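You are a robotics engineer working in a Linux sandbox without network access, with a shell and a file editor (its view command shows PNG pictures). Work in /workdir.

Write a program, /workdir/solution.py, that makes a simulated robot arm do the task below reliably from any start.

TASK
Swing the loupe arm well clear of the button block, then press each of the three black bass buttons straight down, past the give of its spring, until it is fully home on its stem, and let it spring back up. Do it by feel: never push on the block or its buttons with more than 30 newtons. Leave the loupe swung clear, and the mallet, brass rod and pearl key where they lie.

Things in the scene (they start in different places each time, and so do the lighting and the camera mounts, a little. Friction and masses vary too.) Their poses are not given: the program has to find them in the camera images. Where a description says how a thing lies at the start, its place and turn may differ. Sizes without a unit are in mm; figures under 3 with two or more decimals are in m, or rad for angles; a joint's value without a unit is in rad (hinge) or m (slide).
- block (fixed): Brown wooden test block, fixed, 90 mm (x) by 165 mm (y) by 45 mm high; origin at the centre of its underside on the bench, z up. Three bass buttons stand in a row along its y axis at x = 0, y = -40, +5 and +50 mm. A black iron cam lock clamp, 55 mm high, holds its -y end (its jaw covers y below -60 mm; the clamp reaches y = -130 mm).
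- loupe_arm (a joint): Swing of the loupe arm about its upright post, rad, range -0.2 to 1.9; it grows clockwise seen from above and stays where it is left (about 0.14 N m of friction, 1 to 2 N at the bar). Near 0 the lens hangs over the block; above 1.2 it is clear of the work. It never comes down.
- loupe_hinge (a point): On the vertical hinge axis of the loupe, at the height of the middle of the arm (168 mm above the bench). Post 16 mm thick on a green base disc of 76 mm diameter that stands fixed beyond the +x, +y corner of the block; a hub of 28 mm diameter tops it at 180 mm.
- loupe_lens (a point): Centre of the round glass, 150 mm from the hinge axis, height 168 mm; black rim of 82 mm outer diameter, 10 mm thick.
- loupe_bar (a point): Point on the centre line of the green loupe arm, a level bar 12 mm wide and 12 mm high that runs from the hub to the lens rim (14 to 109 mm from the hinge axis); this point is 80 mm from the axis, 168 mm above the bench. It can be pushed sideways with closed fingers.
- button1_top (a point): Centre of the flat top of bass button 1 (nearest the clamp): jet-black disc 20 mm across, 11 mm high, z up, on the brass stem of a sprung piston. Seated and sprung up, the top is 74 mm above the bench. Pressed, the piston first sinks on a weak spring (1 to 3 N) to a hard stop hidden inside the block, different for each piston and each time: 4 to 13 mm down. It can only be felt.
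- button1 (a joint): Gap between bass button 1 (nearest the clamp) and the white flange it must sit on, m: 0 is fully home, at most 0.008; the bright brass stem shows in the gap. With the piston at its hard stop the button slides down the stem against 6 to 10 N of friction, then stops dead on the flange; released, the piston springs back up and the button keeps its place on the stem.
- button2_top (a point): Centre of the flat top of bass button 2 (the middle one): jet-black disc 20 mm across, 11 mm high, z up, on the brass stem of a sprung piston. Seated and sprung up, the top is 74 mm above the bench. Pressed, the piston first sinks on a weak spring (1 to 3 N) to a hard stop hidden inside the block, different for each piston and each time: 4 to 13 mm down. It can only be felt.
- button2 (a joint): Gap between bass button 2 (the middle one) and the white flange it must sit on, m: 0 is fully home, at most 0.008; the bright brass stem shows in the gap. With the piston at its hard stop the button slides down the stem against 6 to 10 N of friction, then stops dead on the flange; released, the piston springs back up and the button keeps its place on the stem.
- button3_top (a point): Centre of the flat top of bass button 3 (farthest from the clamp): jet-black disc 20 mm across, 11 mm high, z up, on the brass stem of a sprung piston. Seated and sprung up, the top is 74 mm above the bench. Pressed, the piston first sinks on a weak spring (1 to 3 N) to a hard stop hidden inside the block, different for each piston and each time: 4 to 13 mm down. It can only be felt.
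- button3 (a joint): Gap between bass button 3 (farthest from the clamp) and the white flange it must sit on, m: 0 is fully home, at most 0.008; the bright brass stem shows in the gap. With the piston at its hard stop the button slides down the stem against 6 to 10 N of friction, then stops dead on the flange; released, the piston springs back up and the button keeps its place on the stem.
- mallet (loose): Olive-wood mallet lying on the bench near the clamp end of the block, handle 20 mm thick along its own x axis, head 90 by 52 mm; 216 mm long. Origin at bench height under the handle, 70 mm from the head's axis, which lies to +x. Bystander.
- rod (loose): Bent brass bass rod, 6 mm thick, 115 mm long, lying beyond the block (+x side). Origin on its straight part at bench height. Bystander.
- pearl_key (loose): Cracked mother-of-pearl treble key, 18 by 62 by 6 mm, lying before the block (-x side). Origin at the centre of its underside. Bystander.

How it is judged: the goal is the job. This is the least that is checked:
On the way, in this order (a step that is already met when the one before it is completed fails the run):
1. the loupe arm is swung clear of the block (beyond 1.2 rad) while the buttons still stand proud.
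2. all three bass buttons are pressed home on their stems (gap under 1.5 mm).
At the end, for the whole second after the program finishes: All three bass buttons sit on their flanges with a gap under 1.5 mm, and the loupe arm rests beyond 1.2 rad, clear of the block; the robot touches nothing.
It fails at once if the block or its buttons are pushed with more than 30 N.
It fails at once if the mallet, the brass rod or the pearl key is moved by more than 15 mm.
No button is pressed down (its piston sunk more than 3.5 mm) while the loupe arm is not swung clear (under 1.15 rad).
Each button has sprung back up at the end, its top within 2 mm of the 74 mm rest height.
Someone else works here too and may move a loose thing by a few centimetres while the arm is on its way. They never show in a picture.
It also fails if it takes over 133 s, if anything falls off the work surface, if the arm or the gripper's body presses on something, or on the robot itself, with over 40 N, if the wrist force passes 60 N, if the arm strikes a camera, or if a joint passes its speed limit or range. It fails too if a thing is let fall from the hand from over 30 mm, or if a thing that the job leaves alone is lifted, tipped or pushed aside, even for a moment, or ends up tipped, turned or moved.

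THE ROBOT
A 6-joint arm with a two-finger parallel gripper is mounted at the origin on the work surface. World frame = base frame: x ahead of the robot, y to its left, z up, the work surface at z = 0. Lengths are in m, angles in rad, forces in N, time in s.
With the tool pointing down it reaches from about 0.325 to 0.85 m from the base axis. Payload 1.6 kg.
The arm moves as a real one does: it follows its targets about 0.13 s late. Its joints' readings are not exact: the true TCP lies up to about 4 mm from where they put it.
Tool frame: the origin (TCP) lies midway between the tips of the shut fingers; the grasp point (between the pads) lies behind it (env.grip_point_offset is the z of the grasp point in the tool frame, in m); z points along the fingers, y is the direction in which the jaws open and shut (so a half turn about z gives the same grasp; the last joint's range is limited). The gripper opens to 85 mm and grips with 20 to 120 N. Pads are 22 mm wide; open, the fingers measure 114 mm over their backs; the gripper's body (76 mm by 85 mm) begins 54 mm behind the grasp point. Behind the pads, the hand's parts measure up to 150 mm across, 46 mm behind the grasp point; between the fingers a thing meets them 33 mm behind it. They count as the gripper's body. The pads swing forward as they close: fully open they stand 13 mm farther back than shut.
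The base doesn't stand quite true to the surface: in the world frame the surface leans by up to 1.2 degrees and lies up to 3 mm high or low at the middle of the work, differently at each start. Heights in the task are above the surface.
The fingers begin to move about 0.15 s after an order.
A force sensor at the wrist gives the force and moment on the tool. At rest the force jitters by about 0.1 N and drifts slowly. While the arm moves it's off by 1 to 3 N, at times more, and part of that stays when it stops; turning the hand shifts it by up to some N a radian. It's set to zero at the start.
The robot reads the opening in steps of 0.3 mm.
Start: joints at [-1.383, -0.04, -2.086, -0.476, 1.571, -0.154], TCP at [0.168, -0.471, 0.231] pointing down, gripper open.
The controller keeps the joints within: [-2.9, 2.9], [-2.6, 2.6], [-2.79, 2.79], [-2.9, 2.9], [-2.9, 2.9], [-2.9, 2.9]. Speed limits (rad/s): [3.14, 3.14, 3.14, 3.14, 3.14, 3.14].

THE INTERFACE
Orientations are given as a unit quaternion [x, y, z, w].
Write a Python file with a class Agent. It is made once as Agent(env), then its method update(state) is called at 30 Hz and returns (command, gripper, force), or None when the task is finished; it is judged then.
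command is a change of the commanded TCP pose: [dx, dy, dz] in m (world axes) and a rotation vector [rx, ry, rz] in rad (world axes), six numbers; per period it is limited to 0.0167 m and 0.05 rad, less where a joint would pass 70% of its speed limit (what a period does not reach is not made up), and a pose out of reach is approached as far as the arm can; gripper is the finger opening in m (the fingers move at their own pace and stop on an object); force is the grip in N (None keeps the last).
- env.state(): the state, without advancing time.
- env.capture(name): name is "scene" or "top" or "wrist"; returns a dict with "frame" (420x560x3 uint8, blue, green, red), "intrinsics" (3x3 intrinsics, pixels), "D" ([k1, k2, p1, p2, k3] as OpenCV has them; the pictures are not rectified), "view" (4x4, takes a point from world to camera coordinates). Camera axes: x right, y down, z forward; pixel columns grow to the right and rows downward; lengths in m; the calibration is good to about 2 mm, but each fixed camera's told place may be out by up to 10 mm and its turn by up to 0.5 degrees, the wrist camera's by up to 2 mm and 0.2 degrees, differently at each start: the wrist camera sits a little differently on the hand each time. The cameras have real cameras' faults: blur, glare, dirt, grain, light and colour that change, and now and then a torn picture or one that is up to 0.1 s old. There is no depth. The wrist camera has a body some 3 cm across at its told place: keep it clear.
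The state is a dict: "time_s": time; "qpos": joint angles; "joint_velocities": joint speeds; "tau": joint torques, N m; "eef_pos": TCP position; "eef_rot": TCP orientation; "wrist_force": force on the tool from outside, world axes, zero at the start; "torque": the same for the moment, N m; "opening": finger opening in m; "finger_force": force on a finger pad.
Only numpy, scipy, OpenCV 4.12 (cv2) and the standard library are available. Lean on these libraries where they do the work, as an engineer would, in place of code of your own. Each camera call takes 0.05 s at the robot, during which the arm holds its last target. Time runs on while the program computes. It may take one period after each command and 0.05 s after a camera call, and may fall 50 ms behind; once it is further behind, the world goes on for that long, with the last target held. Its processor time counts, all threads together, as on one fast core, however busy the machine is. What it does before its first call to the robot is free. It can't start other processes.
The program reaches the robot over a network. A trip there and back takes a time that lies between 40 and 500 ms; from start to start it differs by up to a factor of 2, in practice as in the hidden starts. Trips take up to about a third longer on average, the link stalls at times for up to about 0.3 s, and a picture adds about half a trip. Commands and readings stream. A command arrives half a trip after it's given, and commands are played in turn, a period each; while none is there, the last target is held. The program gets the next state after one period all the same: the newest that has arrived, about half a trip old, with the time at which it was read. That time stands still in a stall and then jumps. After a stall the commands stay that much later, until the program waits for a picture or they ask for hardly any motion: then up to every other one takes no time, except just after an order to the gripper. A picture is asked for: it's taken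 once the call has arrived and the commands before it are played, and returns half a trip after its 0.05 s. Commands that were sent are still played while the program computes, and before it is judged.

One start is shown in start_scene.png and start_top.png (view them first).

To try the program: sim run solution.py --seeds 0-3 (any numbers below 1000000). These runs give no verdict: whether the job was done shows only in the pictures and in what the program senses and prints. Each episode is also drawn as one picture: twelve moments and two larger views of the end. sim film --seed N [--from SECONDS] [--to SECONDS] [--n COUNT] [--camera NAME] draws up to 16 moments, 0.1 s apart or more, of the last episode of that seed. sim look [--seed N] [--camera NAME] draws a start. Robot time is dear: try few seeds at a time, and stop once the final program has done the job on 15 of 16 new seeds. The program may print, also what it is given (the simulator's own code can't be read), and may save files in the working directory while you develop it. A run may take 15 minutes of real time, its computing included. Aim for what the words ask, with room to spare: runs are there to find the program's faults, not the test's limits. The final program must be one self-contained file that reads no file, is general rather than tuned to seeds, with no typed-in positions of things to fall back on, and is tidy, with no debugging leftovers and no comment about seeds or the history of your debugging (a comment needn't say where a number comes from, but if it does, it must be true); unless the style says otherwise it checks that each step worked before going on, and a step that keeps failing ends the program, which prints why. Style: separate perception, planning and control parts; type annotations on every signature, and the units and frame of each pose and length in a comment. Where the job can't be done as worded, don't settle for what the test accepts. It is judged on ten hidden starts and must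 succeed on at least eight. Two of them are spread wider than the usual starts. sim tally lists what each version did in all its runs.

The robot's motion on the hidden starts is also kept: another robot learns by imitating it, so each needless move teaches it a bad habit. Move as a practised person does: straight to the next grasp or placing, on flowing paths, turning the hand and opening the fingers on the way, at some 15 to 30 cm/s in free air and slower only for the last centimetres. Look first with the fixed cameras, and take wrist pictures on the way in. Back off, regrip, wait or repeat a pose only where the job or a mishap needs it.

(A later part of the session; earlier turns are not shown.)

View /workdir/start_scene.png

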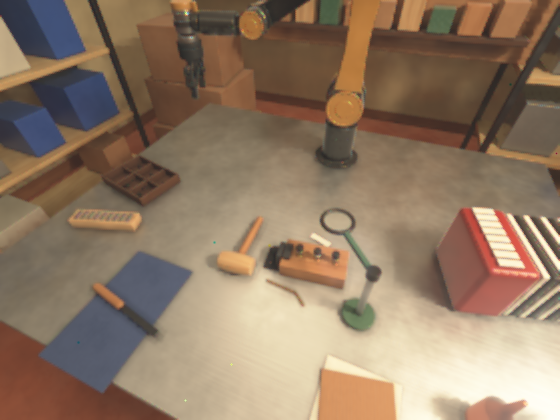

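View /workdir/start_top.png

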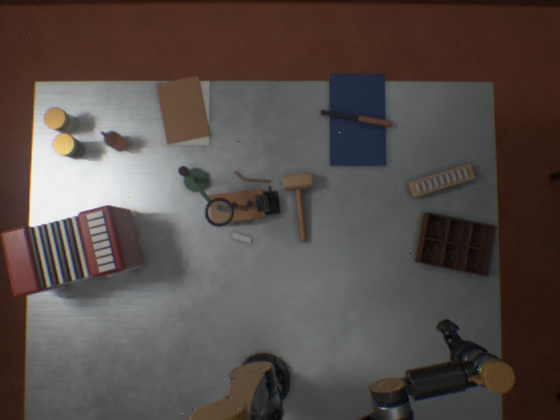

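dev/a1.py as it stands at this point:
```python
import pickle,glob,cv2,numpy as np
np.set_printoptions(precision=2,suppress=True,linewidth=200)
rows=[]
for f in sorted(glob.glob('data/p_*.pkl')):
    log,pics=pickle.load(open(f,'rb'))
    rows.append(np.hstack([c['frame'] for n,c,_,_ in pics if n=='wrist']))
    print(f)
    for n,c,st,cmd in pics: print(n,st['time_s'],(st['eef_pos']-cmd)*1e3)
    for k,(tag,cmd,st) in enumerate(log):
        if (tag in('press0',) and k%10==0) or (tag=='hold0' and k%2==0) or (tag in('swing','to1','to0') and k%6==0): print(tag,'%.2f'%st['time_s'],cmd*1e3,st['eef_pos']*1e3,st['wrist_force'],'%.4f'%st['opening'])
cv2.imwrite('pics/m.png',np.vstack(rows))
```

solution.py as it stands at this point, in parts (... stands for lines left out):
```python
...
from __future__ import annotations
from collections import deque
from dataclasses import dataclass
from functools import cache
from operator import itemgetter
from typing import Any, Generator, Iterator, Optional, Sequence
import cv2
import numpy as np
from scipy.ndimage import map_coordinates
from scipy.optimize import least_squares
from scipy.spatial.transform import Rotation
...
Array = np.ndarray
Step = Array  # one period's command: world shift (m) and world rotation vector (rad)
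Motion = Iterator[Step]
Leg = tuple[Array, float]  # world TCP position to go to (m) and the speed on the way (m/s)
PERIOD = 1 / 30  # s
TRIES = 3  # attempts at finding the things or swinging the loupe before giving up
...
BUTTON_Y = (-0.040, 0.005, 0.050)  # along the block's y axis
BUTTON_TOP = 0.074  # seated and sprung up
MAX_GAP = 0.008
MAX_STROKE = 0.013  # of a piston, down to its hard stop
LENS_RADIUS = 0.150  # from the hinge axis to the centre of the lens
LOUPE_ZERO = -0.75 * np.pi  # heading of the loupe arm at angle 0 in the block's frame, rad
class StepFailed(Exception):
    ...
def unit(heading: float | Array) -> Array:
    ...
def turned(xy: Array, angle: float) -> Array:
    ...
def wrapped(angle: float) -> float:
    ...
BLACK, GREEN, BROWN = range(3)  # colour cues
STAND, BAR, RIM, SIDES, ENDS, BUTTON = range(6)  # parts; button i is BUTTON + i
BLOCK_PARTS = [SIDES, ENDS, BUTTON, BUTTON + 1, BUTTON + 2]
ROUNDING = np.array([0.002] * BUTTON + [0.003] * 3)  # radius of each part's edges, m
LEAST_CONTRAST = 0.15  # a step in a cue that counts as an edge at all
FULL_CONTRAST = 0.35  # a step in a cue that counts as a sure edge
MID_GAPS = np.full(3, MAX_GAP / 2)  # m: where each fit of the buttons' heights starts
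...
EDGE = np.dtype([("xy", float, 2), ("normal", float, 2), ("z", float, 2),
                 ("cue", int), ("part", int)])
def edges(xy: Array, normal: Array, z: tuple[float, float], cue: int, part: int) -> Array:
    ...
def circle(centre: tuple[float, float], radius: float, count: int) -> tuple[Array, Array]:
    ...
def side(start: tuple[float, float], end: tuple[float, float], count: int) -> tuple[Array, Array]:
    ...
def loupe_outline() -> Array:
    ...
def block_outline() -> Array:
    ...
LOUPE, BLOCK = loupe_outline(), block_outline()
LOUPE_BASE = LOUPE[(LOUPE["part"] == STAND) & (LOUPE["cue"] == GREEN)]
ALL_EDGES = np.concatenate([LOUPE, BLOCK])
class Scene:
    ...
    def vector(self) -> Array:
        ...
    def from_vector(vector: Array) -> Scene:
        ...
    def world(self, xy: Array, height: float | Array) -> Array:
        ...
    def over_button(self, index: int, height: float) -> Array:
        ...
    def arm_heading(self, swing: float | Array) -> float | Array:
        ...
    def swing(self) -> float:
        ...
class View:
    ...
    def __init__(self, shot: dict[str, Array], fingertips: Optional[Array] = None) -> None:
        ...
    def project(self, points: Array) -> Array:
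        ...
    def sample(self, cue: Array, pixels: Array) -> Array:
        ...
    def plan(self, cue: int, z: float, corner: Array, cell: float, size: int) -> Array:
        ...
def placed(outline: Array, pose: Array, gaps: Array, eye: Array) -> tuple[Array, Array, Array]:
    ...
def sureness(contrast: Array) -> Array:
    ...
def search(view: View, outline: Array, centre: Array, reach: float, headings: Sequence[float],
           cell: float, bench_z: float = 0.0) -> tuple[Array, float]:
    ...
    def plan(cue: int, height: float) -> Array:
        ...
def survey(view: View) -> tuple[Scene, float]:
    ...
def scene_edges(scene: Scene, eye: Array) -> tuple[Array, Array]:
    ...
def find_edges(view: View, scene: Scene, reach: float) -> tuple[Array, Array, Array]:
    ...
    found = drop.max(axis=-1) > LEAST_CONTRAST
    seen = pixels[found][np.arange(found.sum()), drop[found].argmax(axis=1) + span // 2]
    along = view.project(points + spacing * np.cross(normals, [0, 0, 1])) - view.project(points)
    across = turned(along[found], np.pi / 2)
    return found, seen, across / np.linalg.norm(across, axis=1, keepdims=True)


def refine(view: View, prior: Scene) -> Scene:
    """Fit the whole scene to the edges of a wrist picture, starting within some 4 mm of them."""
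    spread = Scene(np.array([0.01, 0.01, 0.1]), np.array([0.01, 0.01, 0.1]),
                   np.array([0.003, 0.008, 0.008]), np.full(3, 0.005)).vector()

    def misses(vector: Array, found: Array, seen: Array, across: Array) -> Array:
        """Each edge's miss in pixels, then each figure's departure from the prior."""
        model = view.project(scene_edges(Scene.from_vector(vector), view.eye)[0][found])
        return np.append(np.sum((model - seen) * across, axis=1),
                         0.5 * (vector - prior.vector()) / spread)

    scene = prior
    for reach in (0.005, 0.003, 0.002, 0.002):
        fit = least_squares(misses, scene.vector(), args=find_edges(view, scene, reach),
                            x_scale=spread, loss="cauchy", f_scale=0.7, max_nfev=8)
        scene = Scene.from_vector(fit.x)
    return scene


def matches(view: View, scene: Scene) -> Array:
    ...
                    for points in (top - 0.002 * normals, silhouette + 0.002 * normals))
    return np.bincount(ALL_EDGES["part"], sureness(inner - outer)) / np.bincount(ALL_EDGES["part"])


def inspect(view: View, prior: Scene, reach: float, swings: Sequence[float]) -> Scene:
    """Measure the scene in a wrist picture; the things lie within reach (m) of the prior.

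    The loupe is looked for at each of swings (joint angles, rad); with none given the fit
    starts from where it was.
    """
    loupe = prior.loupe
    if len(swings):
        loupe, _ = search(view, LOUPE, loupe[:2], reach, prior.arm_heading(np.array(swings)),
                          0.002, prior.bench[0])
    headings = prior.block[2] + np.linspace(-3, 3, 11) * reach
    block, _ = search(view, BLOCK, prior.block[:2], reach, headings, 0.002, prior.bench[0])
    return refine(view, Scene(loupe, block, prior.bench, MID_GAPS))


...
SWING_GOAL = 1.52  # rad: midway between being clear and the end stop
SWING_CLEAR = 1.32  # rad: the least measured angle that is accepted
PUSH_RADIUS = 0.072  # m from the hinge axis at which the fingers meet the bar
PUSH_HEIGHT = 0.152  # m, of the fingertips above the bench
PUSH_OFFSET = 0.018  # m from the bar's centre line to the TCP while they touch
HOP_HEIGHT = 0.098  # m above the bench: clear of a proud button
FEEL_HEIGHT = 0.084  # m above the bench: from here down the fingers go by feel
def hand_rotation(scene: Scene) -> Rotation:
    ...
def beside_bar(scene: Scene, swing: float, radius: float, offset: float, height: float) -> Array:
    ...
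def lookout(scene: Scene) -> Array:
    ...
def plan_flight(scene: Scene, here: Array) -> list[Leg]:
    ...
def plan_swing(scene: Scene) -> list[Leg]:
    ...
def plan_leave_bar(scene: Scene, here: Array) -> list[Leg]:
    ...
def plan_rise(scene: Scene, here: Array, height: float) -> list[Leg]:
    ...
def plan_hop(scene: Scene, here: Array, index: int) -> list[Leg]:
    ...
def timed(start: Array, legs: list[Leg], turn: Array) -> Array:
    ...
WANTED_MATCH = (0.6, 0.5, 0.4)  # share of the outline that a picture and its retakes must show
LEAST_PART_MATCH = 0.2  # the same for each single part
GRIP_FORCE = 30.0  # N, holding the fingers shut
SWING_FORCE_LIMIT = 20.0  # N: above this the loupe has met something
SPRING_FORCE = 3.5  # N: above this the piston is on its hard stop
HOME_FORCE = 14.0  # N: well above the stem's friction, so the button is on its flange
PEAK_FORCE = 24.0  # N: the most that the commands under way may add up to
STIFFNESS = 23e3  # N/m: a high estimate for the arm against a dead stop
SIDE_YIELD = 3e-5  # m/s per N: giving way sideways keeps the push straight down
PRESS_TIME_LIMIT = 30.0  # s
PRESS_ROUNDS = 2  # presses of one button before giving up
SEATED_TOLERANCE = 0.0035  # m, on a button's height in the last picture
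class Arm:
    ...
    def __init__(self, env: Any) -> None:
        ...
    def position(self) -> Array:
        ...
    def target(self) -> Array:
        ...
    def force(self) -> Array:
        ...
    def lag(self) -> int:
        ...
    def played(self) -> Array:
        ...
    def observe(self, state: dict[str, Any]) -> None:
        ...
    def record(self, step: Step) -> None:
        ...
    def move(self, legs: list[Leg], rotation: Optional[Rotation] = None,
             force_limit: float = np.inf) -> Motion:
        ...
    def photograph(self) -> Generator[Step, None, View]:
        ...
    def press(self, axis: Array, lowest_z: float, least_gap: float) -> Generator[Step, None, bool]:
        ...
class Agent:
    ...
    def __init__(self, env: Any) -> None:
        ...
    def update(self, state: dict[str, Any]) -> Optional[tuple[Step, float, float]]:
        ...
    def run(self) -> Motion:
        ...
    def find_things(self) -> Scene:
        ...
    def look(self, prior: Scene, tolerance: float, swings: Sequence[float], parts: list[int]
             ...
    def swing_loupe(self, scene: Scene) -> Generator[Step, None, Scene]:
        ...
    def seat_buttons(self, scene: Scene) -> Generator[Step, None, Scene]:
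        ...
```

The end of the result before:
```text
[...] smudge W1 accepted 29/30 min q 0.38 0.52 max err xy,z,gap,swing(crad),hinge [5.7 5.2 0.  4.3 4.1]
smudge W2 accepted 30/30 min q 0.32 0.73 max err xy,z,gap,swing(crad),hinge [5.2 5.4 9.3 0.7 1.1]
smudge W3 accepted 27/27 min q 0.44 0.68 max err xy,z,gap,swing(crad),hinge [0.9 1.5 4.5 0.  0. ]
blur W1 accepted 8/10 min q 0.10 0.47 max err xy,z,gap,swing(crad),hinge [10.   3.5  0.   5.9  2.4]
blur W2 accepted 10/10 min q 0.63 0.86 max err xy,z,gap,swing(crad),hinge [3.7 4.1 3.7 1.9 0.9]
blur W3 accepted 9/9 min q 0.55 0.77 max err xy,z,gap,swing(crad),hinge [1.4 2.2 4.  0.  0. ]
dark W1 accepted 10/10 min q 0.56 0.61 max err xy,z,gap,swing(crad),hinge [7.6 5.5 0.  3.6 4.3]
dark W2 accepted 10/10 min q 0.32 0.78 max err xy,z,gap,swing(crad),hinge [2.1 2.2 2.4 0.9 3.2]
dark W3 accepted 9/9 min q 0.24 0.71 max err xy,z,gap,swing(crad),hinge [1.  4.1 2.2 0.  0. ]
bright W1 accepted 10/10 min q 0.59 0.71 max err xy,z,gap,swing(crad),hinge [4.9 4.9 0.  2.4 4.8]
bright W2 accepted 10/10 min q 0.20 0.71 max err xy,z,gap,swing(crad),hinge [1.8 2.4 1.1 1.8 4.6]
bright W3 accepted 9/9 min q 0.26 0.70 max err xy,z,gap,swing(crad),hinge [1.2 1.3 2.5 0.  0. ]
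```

```bash
cd /workdir; python3 - <<'E'
s=open('solution.py').read()
def rep(a,b):
    global s
    assert s.count(a)==1,a
    s=s.replace(a,b)
rep('''def refine(view: View, prior: Scene) -> Scene:
    """Fit the whole scene to the edges of a wrist picture, starting within some 4 mm of them."""
''','''def refine(view: View, prior: Scene, slope_spread: float) -> Scene:
    """Fit the whole scene to the edges of a wrist picture, starting within some 4 mm of them.

    slope_spread (rad) is how far the bench's slopes are expected to differ from the prior's.
    """
''')
rep("np.array([0.003, 0.008, 0.008])","np.array([0.003, slope_spread, slope_spread])")
rep('''with none given the fit
    starts from where it was.
    """
    loupe = prior.loupe
    if len(swings):
''','''with none given it is out
    of view, and without its tall post the bench's lean cannot be told and is held.
    """
    loupe, slope_spread = prior.loupe, 0.0005
    if len(swings):
        slope_spread = 0.008
''')
rep("prior.bench, MID_GAPS))","prior.bench, MID_GAPS), slope_spread)")
open('solution.py','w').write(s)
E
awk 'length>100' solution.py; python3 dev/replay.py | tail -2; sed -n 296,385p solution.py; sim run solution.py --seeds 100-103
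```

```text
W2 gap err [-0.  -0.3 -0.5] [0.4 0.3 0.7] 0.6 W3 [-0.4 -0.3  0.2] [1.2 0.8 0.5] 2.3 W2-W3 [-0.9 -0.4 -1.2] [0.4 0.9 1.1] [1.8 2.3 3.8]
min match [[67, 70, 14, 61, 71, 73, 0, 0], [52, 68, 0, 96, 85, 62, 100, 99], [10, 0, 0, 67, 55, 87, 87, 62]]
    along = view.project(points + spacing * np.cross(normals, [0, 0, 1])) - view.project(points)
    across = turned(along[found], np.pi / 2)
    return found, seen, across / np.linalg.norm(across, axis=1, keepdims=True)


def refine(view: View, prior: Scene, slope_spread: float) -> Scene:
    """Fit the whole scene to the edges of a wrist picture, starting within some 4 mm of them.

    slope_spread (rad) is how far the bench's slopes are expected to differ from the prior's.
    """
    spread = Scene(np.array([0.01, 0.01, 0.1]), np.array([0.01, 0.01, 0.1]),
                   np.array([0.003, slope_spread, slope_spread]), np.full(3, 0.005)).vector()

    def misses(vector: Array, found: Array, seen: Array, across: Array) -> Array:
        """Each edge's miss in pixels, then each figure's departure from the prior."""
        model = view.project(scene_edges(Scene.from_vector(vector), view.eye)[0][found])
        return np.append(np.sum((model - seen) * across, axis=1),
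                         0.5 * (vector - prior.vector()) / spread)

    scene = prior
    for reach in (0.005, 0.003, 0.002, 0.002):
        fit = least_squares(misses, scene.vector(), args=find_edges(view, scene, reach),
                            x_scale=spread, loss="cauchy", f_scale=0.7, max_nfev=8)
        scene = Scene.from_vector(fit.x)
    return scene


def matches(view: View, scene: Scene) -> Array:
    """For each part, the share of its outline that the picture shows where the scene has it."""
    (top, silhouette), normals = scene_edges(scene, view.eye)
    inner, outer = (view.sample(ALL_EDGES["cue"], view.project(points))
                    for points in (top - 0.002 * normals, silhouette + 0.002 * normals))
    return np.bincount(ALL_EDGES["part"], sureness(inner - outer)) / np.bincount(ALL_EDGES["part"])


def inspect(view: View, prior: Scene, reach: float, swings: Sequence[float]) -> Scene:
    """Measure the scene in a wrist picture; the things lie within reach (m) of the prior.

    The loupe is looked for at each of swings (joint angles, rad); with none given it is out
    of view, and without its tall post the bench's lean cannot be told and is held.
    """
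    loupe, slope_spread = prior.loupe, 0.0005
    if len(swings):
        slope_spread = 0.008
        loupe, _ = search(view, LOUPE, loupe[:2], reach, prior.arm_heading(np.array(swings)),
                          0.002, prior.bench[0])
    headings = prior.block[2] + np.linspace(-3, 3, 11) * reach
    block, _ = search(view, BLOCK, prior.block[:2], reach, headings, 0.002, prior.bench[0])
    return refine(view, Scene(loupe, block, prior.bench, MID_GAPS), slope_spread)


# --------------------------------------------------------------------------------------
# Planning
# --------------------------------------------------------------------------------------

SWING_GOAL = 1.52  # rad: midway between being clear and the end stop
SWING_CLEAR = 1.32  # rad: the least measured angle that is accepted
PUSH_RADIUS = 0.072  # m from the hinge axis at which the fingers meet the bar
PUSH_HEIGHT = 0.152  # m, of the fingertips above the bench
PUSH_OFFSET = 0.018  # m from the bar's centre line to the TCP while they touch
HOP_HEIGHT = 0.098  # m above the bench: clear of a proud button
FEEL_HEIGHT = 0.084  # m above the bench: from here down the fingers go by feel


def hand_rotation(scene: Scene) -> Rotation:
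    """World rotation of the tool: pointing down, its camera on the block's +x side."""
    return Rotation.from_euler("xz", [np.pi, scene.block[2]])


def beside_bar(scene: Scene, swing: float, radius: float, offset: float, height: float) -> Array:
    """World position (m) on the pushing side of the loupe bar at the joint angle swing, rad.

    It lies radius along the bar, offset from its centre line and height above the bench, m.
    """
    xy = scene.loupe[:2] + turned(np.array([radius, offset]), scene.arm_heading(swing))
    return scene.world(xy, height)


def lookout(scene: Scene) -> Array:
    """World TCP position (m) on the way down to the bar, with loupe and block in view."""
    return beside_bar(scene, scene.swing, 0.10, 0.05, 0.26)


def plan_flight(scene: Scene, here: Array) -> list[Leg]:
    """From here (world, m) to the lookout: straight, but bent around the robot's base."""
    least_radius = 0.38  # m from the base axis
    points = np.linspace(here, lookout(scene), 20)[1:]
    points[:-1, :2] *= np.maximum(1, least_radius / np.hypot(*points[:-1, :2].T))[:, None]
    return [(point, 0.28) for point in points]

seed 100: ran (34.34 s, 0.64 s of it while the program computed)
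  peaks (forces smoothed over 0.04 s; joint_speed as a share of its limit): {'wrist_N': 19.22, 'joint_speed': 0.19}
  printed:
    Done: the loupe rests at 1.52 rad and all three buttons stopped dead. Their tops stand [73.8 73.6 75. ] mm high (before: [80.7 80.5 79.6]).
seed 101: ran (36.68 s, 0.67 s of it while the program computed)
  peaks (forces smoothed over 0.04 s; joint_speed as a share of its limit): {'wrist_N': 19.05, 'joint_speed': 0.21}
  printed:
    Done: the loupe rests at 1.55 rad and all three buttons stopped dead. Their tops stand [73.8 73.8 74.3] mm high (before: [81.  80.5 79.7]).
seed 102: ran (38.76 s, 0.64 s of it while the program computed)
  peaks (forces smoothed over 0.04 s; joint_speed as a share of its limit): {'wrist_N': 19.77, 'joint_speed': 0.21}
  printed:
    Done: the loupe rests at 1.54 rad and all three buttons stopped dead. Their tops stand [74.2 74.5 74.4] mm high (before: [80.2 79.  76.8]).
seed 103: ran (40.06 s, 0.63 s of it while the program computed)
  peaks (forces smoothed over 0.04 s; joint_speed as a share of its limit): {'wrist_N': 19.81, 'joint_speed': 0.2}
  printed:
    Done: the loupe rests at 1.52 rad and all three buttons stopped dead. Their tops stand [73.  73.2 74. ] mm high (before: [77.7 78.6 77.5]).
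seed 100 drawn, picture: /workdir/pics/film_35_100.png
seed 101 drawn, picture: /workdir/pics/film_35_101.png
seed 102 drawn, picture: /workdir/pics/film_35_102.png
seed 103 drawn, picture: /workdir/pics/film_35_103.png
4 run
```

View /workdir/pics/film_35_102.png

```bash
cd /workdir; sed -i 's/# rad: midway between being clear and the end stop/# rad: well past clear and well short of the end stop/' solution.py; sim run solution.py --seeds 104-111 | grep -v drawn
```

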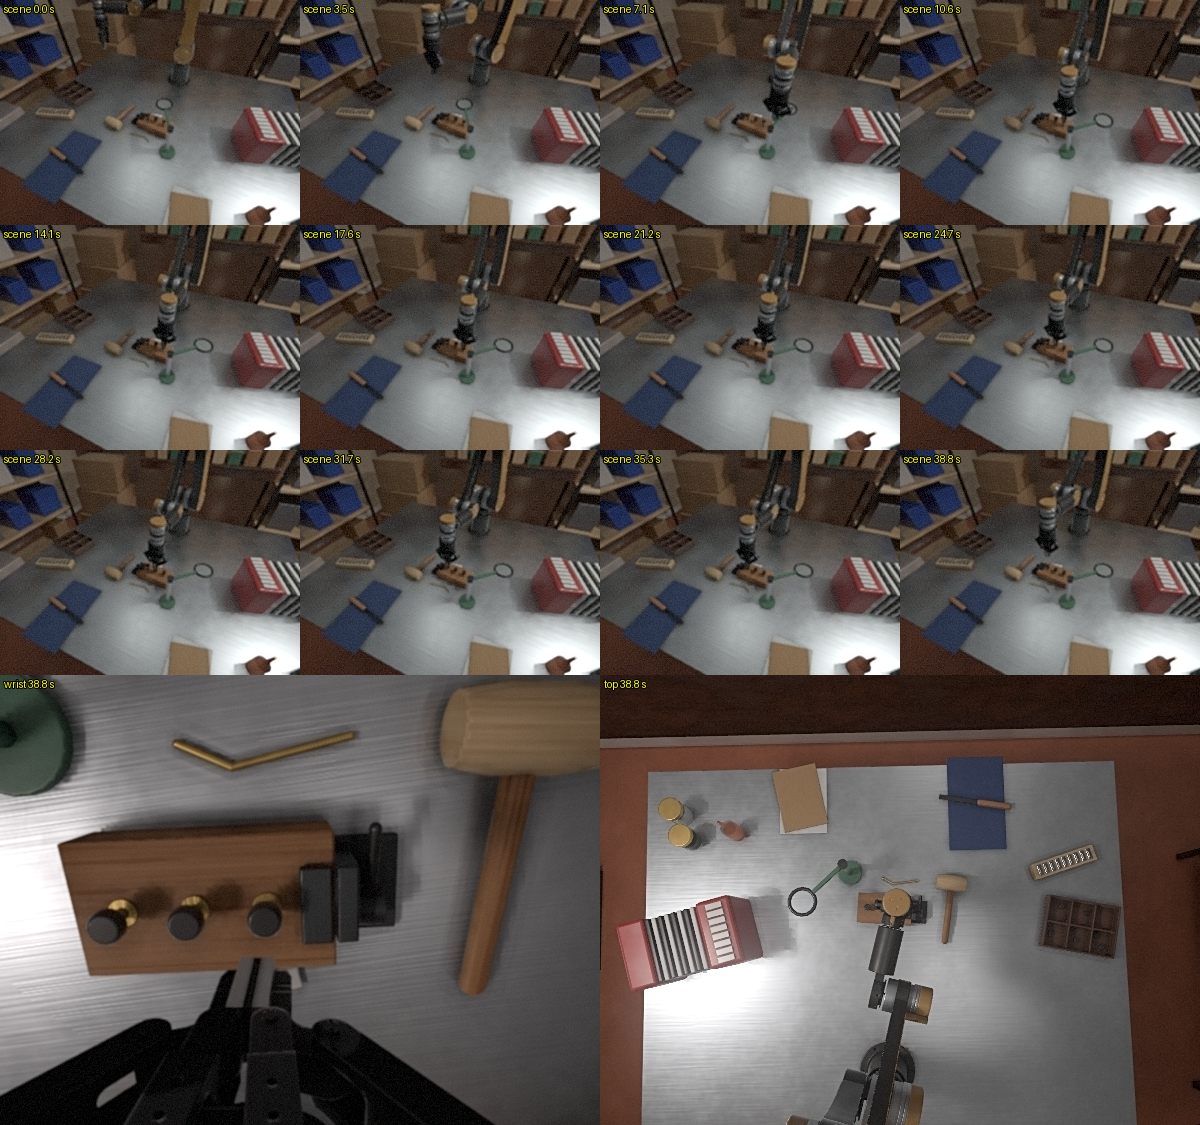

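```text
seed 104: ran (42.51 s, 0.63 s of it while the program computed)
  peaks (forces smoothed over 0.04 s; joint_speed as a share of its limit): {'wrist_N': 19.17, 'joint_speed': 0.21}
  printed:
    Done: the loupe rests at 1.52 rad and all three buttons stopped dead. Their tops stand [73.3 73.4 74.1] mm high (before: [80.9 78.6 77.3]).
seed 105: ran (37.79 s, 0.64 s of it while the program computed)
  peaks (forces smoothed over 0.04 s; joint_speed as a share of its limit): {'wrist_N': 18.97, 'joint_speed': 0.23}
  printed:
    Done: the loupe rests at 1.51 rad and all three buttons stopped dead. Their tops stand [74.2 74.3 74.6] mm high (before: [78.9 78.1 79.4]).
seed 106: ran (45.61 s, 0.59 s of it while the program computed)
  peaks (forces smoothed over 0.04 s; joint_speed as a share of its limit): {'wrist_N': 19.61, 'joint_speed': 0.2}
  printed:
    Done: the loupe rests at 1.54 rad and all three buttons stopped dead. Their tops stand [72.8 73.9 74.3] mm high (before: [77.  76.6 79.1]).
seed 107: ran (37.39 s, 0.62 s of it while the program computed)
  peaks (forces smoothed over 0.04 s; joint_speed as a share of its limit): {'wrist_N': 19.86, 'joint_speed': 0.2}
  printed:
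    Done: the loupe rests at 1.53 rad and all three buttons stopped dead. Their tops stand [72.4 73.1 73.3] mm high (before: [80.4 80.2 79.5]).
seed 108: ran (38.91 s, 0.62 s of it while the program computed)
  peaks (forces smoothed over 0.04 s; joint_speed as a share of its limit): {'wrist_N': 19.11, 'joint_speed': 0.19}
  printed:
    Done: the loupe rests at 1.52 rad and all three buttons stopped dead. Their tops stand [73.8 74.2 74.6] mm high (before: [78.8 80.2 79.4]).
seed 109: ran (34.89 s, 0.62 s of it while the program computed)
  peaks (forces smoothed over 0.04 s; joint_speed as a share of its limit): {'wrist_N': 18.41, 'joint_speed': 0.21}
  printed:
    Done: the loupe rests at 1.54 rad and all three buttons stopped dead. Their tops stand [73.1 74.3 75.2] mm high (before: [80.3 77.6 78.6]).
seed 110: ran (37.66 s, 0.68 s of it while the program computed)
  peaks (forces smoothed over 0.04 s; joint_speed as a share of its limit): {'wrist_N': 19.6, 'joint_speed': 0.2}
  printed:
    Done: the loupe rests at 1.53 rad and all three buttons stopped dead. Their tops stand [72.8 72.7 73.6] mm high (before: [78.8 80.1 80. ]).
seed 111: ran (41.55 s, 0.7 s of it while the program computed)
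  peaks (forces smoothed over 0.04 s; joint_speed as a share of its limit): {'wrist_N': 20.06, 'joint_speed': 0.21}
  printed:
    Done: the loupe rests at 1.54 rad and all three buttons stopped dead. Their tops stand [72.1 72.8 73.8] mm high (before: [80.1 80.3 77.7]).
8 run
```

```bash
cd /workdir; sim run solution.py --seeds 112-119 | grep -v drawn; python3 - <<'E'
import cv2,glob,numpy as np
ims=[]
for s in range(104,120):
    im=cv2.imread(glob.glob('pics/film_*_%d.png'%s)[0])[675:]
    t=np.hstack([cv2.resize(im[60:380,20:520],(300,192),interpolation=cv2.INTER_AREA),cv2.resize(im[110:350,720:1000],(224,192))]);cv2.putText(t,str(s),(3,185),0,.6,(0,255,255),2);ims.append(t)
cv2.imwrite('pics/m.png',np.vstack([np.hstack(ims[i:i+4]) for i in range(0,16,4)]))
E
sim tally
```

View /workdir/pics/m.png

```text
seed 112: ran (37.47 s, 0.62 s of it while the program computed)
  peaks (forces smoothed over 0.04 s; joint_speed as a share of its limit): {'wrist_N': 20.45, 'joint_speed': 0.22}
  printed:
    Done: the loupe rests at 1.53 rad and all three buttons stopped dead. Their tops stand [72.4 73.4 74.2] mm high (before: [78.5 77.7 78.8]).
seed 113: ran (39.79 s, 0.62 s of it while the program computed)
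  peaks (forces smoothed over 0.04 s; joint_speed as a share of its limit): {'wrist_N': 19.75, 'joint_speed': 0.23}
  printed:
    Done: the loupe rests at 1.53 rad and all three buttons stopped dead. Their tops stand [72.9 72.9 73.8] mm high (before: [77.9 77.8 79.2]).
seed 114: ran (38.98 s, 0.65 s of it while the program computed)
  peaks (forces smoothed over 0.04 s; joint_speed as a share of its limit): {'wrist_N': 20.41, 'joint_speed': 0.22}
  printed:
    Done: the loupe rests at 1.54 rad and all three buttons stopped dead. Their tops stand [73.5 73.4 74.1] mm high (before: [78.9 78.  79. ]).
seed 115: ran (34.83 s, 0.63 s of it while the program computed)
  peaks (forces smoothed over 0.04 s; joint_speed as a share of its limit): {'wrist_N': 20.73, 'joint_speed': 0.24}
  printed:
    Done: the loupe rests at 1.55 rad and all three buttons stopped dead. Their tops stand [73.1 73.5 74.3] mm high (before: [80.7 77.5 77.3]).
seed 116: ran (39.91 s, 0.63 s of it while the program computed)
  peaks (forces smoothed over 0.04 s; joint_speed as a share of its limit): {'wrist_N': 19.98, 'joint_speed': 0.22}
  printed:
    Done: the loupe rests at 1.56 rad and all three buttons stopped dead. Their tops stand [72.7 73.7 73.6] mm high (before: [77.3 76.6 77.2]).
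seed 117: ran (34.57 s, 0.65 s of it while the program computed)
  peaks (forces smoothed over 0.04 s; joint_speed as a share of its limit): {'wrist_N': 20.96, 'joint_speed': 0.22}
  printed:
    Done: the loupe rests at 1.54 rad and all three buttons stopped dead. Their tops stand [72.  72.3 72.9] mm high (before: [78.4 79.6 78.3]).
seed 118: ran (31.82 s, 0.65 s of it while the program computed)
  peaks (forces smoothed over 0.04 s; joint_speed as a share of its limit): {'wrist_N': 20.24, 'joint_speed': 0.23}
  printed:
    Done: the loupe rests at 1.56 rad and all three buttons stopped dead. Their tops stand [73.2 73.4 73.9] mm high (before: [79.9 77.8 78.2]).
seed 119: ran (35.6 s, 0.63 s of it while the program computed)
  peaks (forces smoothed over 0.04 s; joint_speed as a share of its limit): {'wrist_N': 20.18, 'joint_speed': 0.22}
  printed:
    Done: the loupe rests at 1.51 rad and all three buttons stopped dead. Their tops stand [76.  76.  76.2] mm high (before: [81.  79.4 78.4]).
8 run
version 1, dev/grab.py: 4 runs, on seeds 0-3; peak wrist force 0 N, highest fall 0 mm, largest shift of a thing to be left alone 0 mm
version 2, dev/grab.py: 16 runs, on seeds 4-19; peak wrist force 0 N, highest fall 0 mm, largest shift of a thing to be left alone 0 mm
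version 3, dev/probe.py: 2 runs, on seeds 4-5; peak wrist force 30 N, highest fall 0 mm, largest shift of a thing to be left alone 0 mm
version 4, dev/logged.py: 4 runs, on seeds 0-3; peak wrist force 19 N, highest fall 0 mm, largest shift of a thing to be left alone 0 mm
version 5, dev/logged.py: 4 runs, on seeds 0,6,12,16; peak wrist force 21 N, highest fall 0 mm, largest shift of a thing to be left alone 0 mm
version 6, dev/faulty.py: 1 runs, on seeds 7; peak wrist force 18 N, highest fall 0 mm, largest shift of a thing to be left alone 0 mm
version 7, solution.py: 4 runs, on seeds 100-103; peak wrist force 20 N, highest fall 0 mm, largest shift of a thing to be left alone 0 mm
version 8, solution.py as it stands: 16 runs, on seeds 104-119; peak wrist force 21 N, highest fall 0 mm, largest shift of a thing to be left alone 0 mm
```

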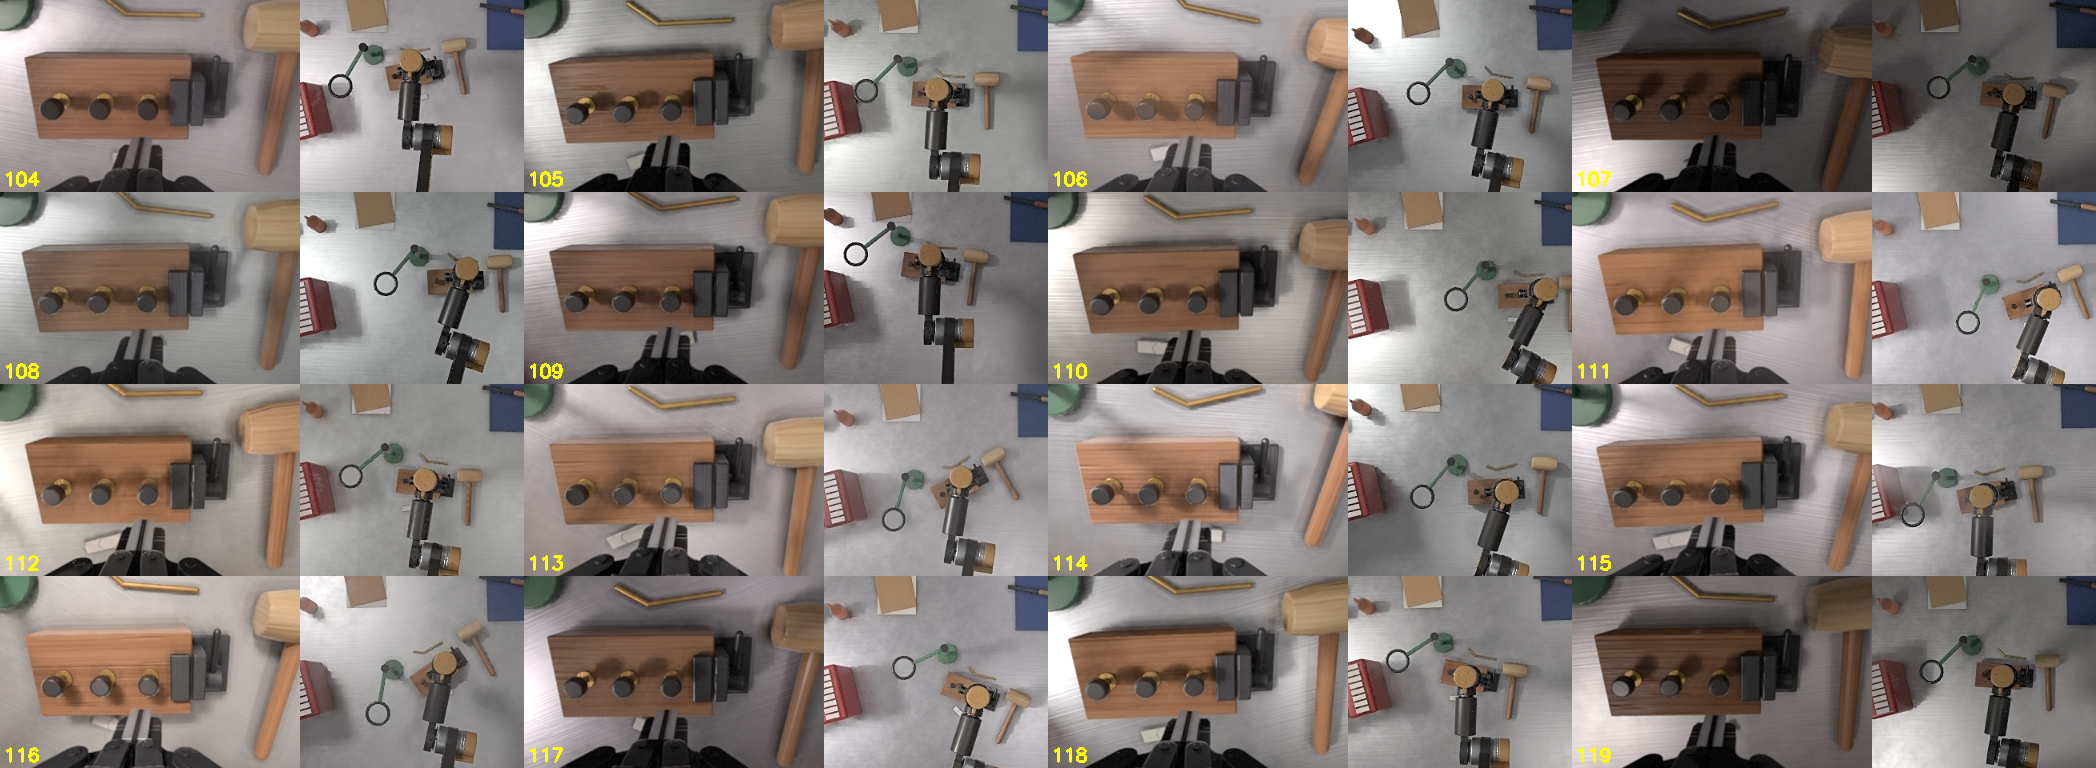

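```bash
cd /workdir; python3 - <<'E'
import cv2,glob,numpy as np
r=[]
for s in(119,108,117):
    im=cv2.imread(glob.glob('pics/film_*_%d.png'%s)[0])[675:][190:300,50:350]
    r.append(cv2.resize((255*(im/255.)**.6).astype(np.uint8),None,fx=4,fy=4,interpolation=cv2.INTER_CUBIC))
cv2.imwrite('pics/m.png',np.vstack(r))
E
grep -n -i "seed\|debug\|pickle\|open(" solution.py; wc -l solution.py
```

View /workdir/pics/m.png

```text
644 solution.py
```

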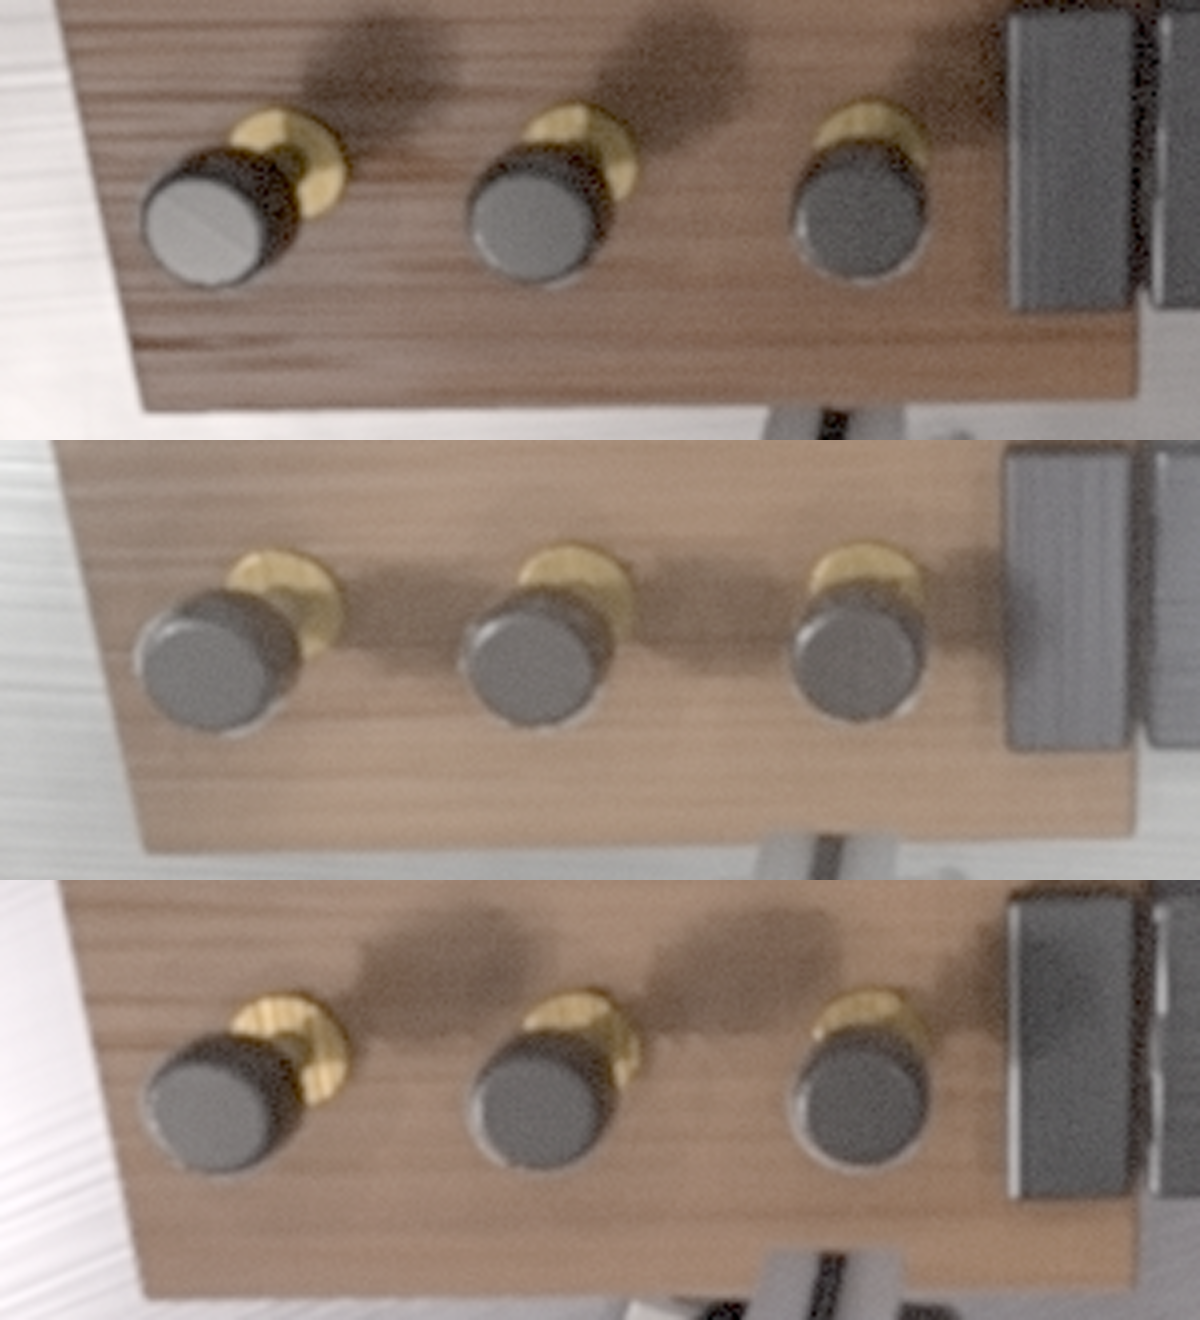

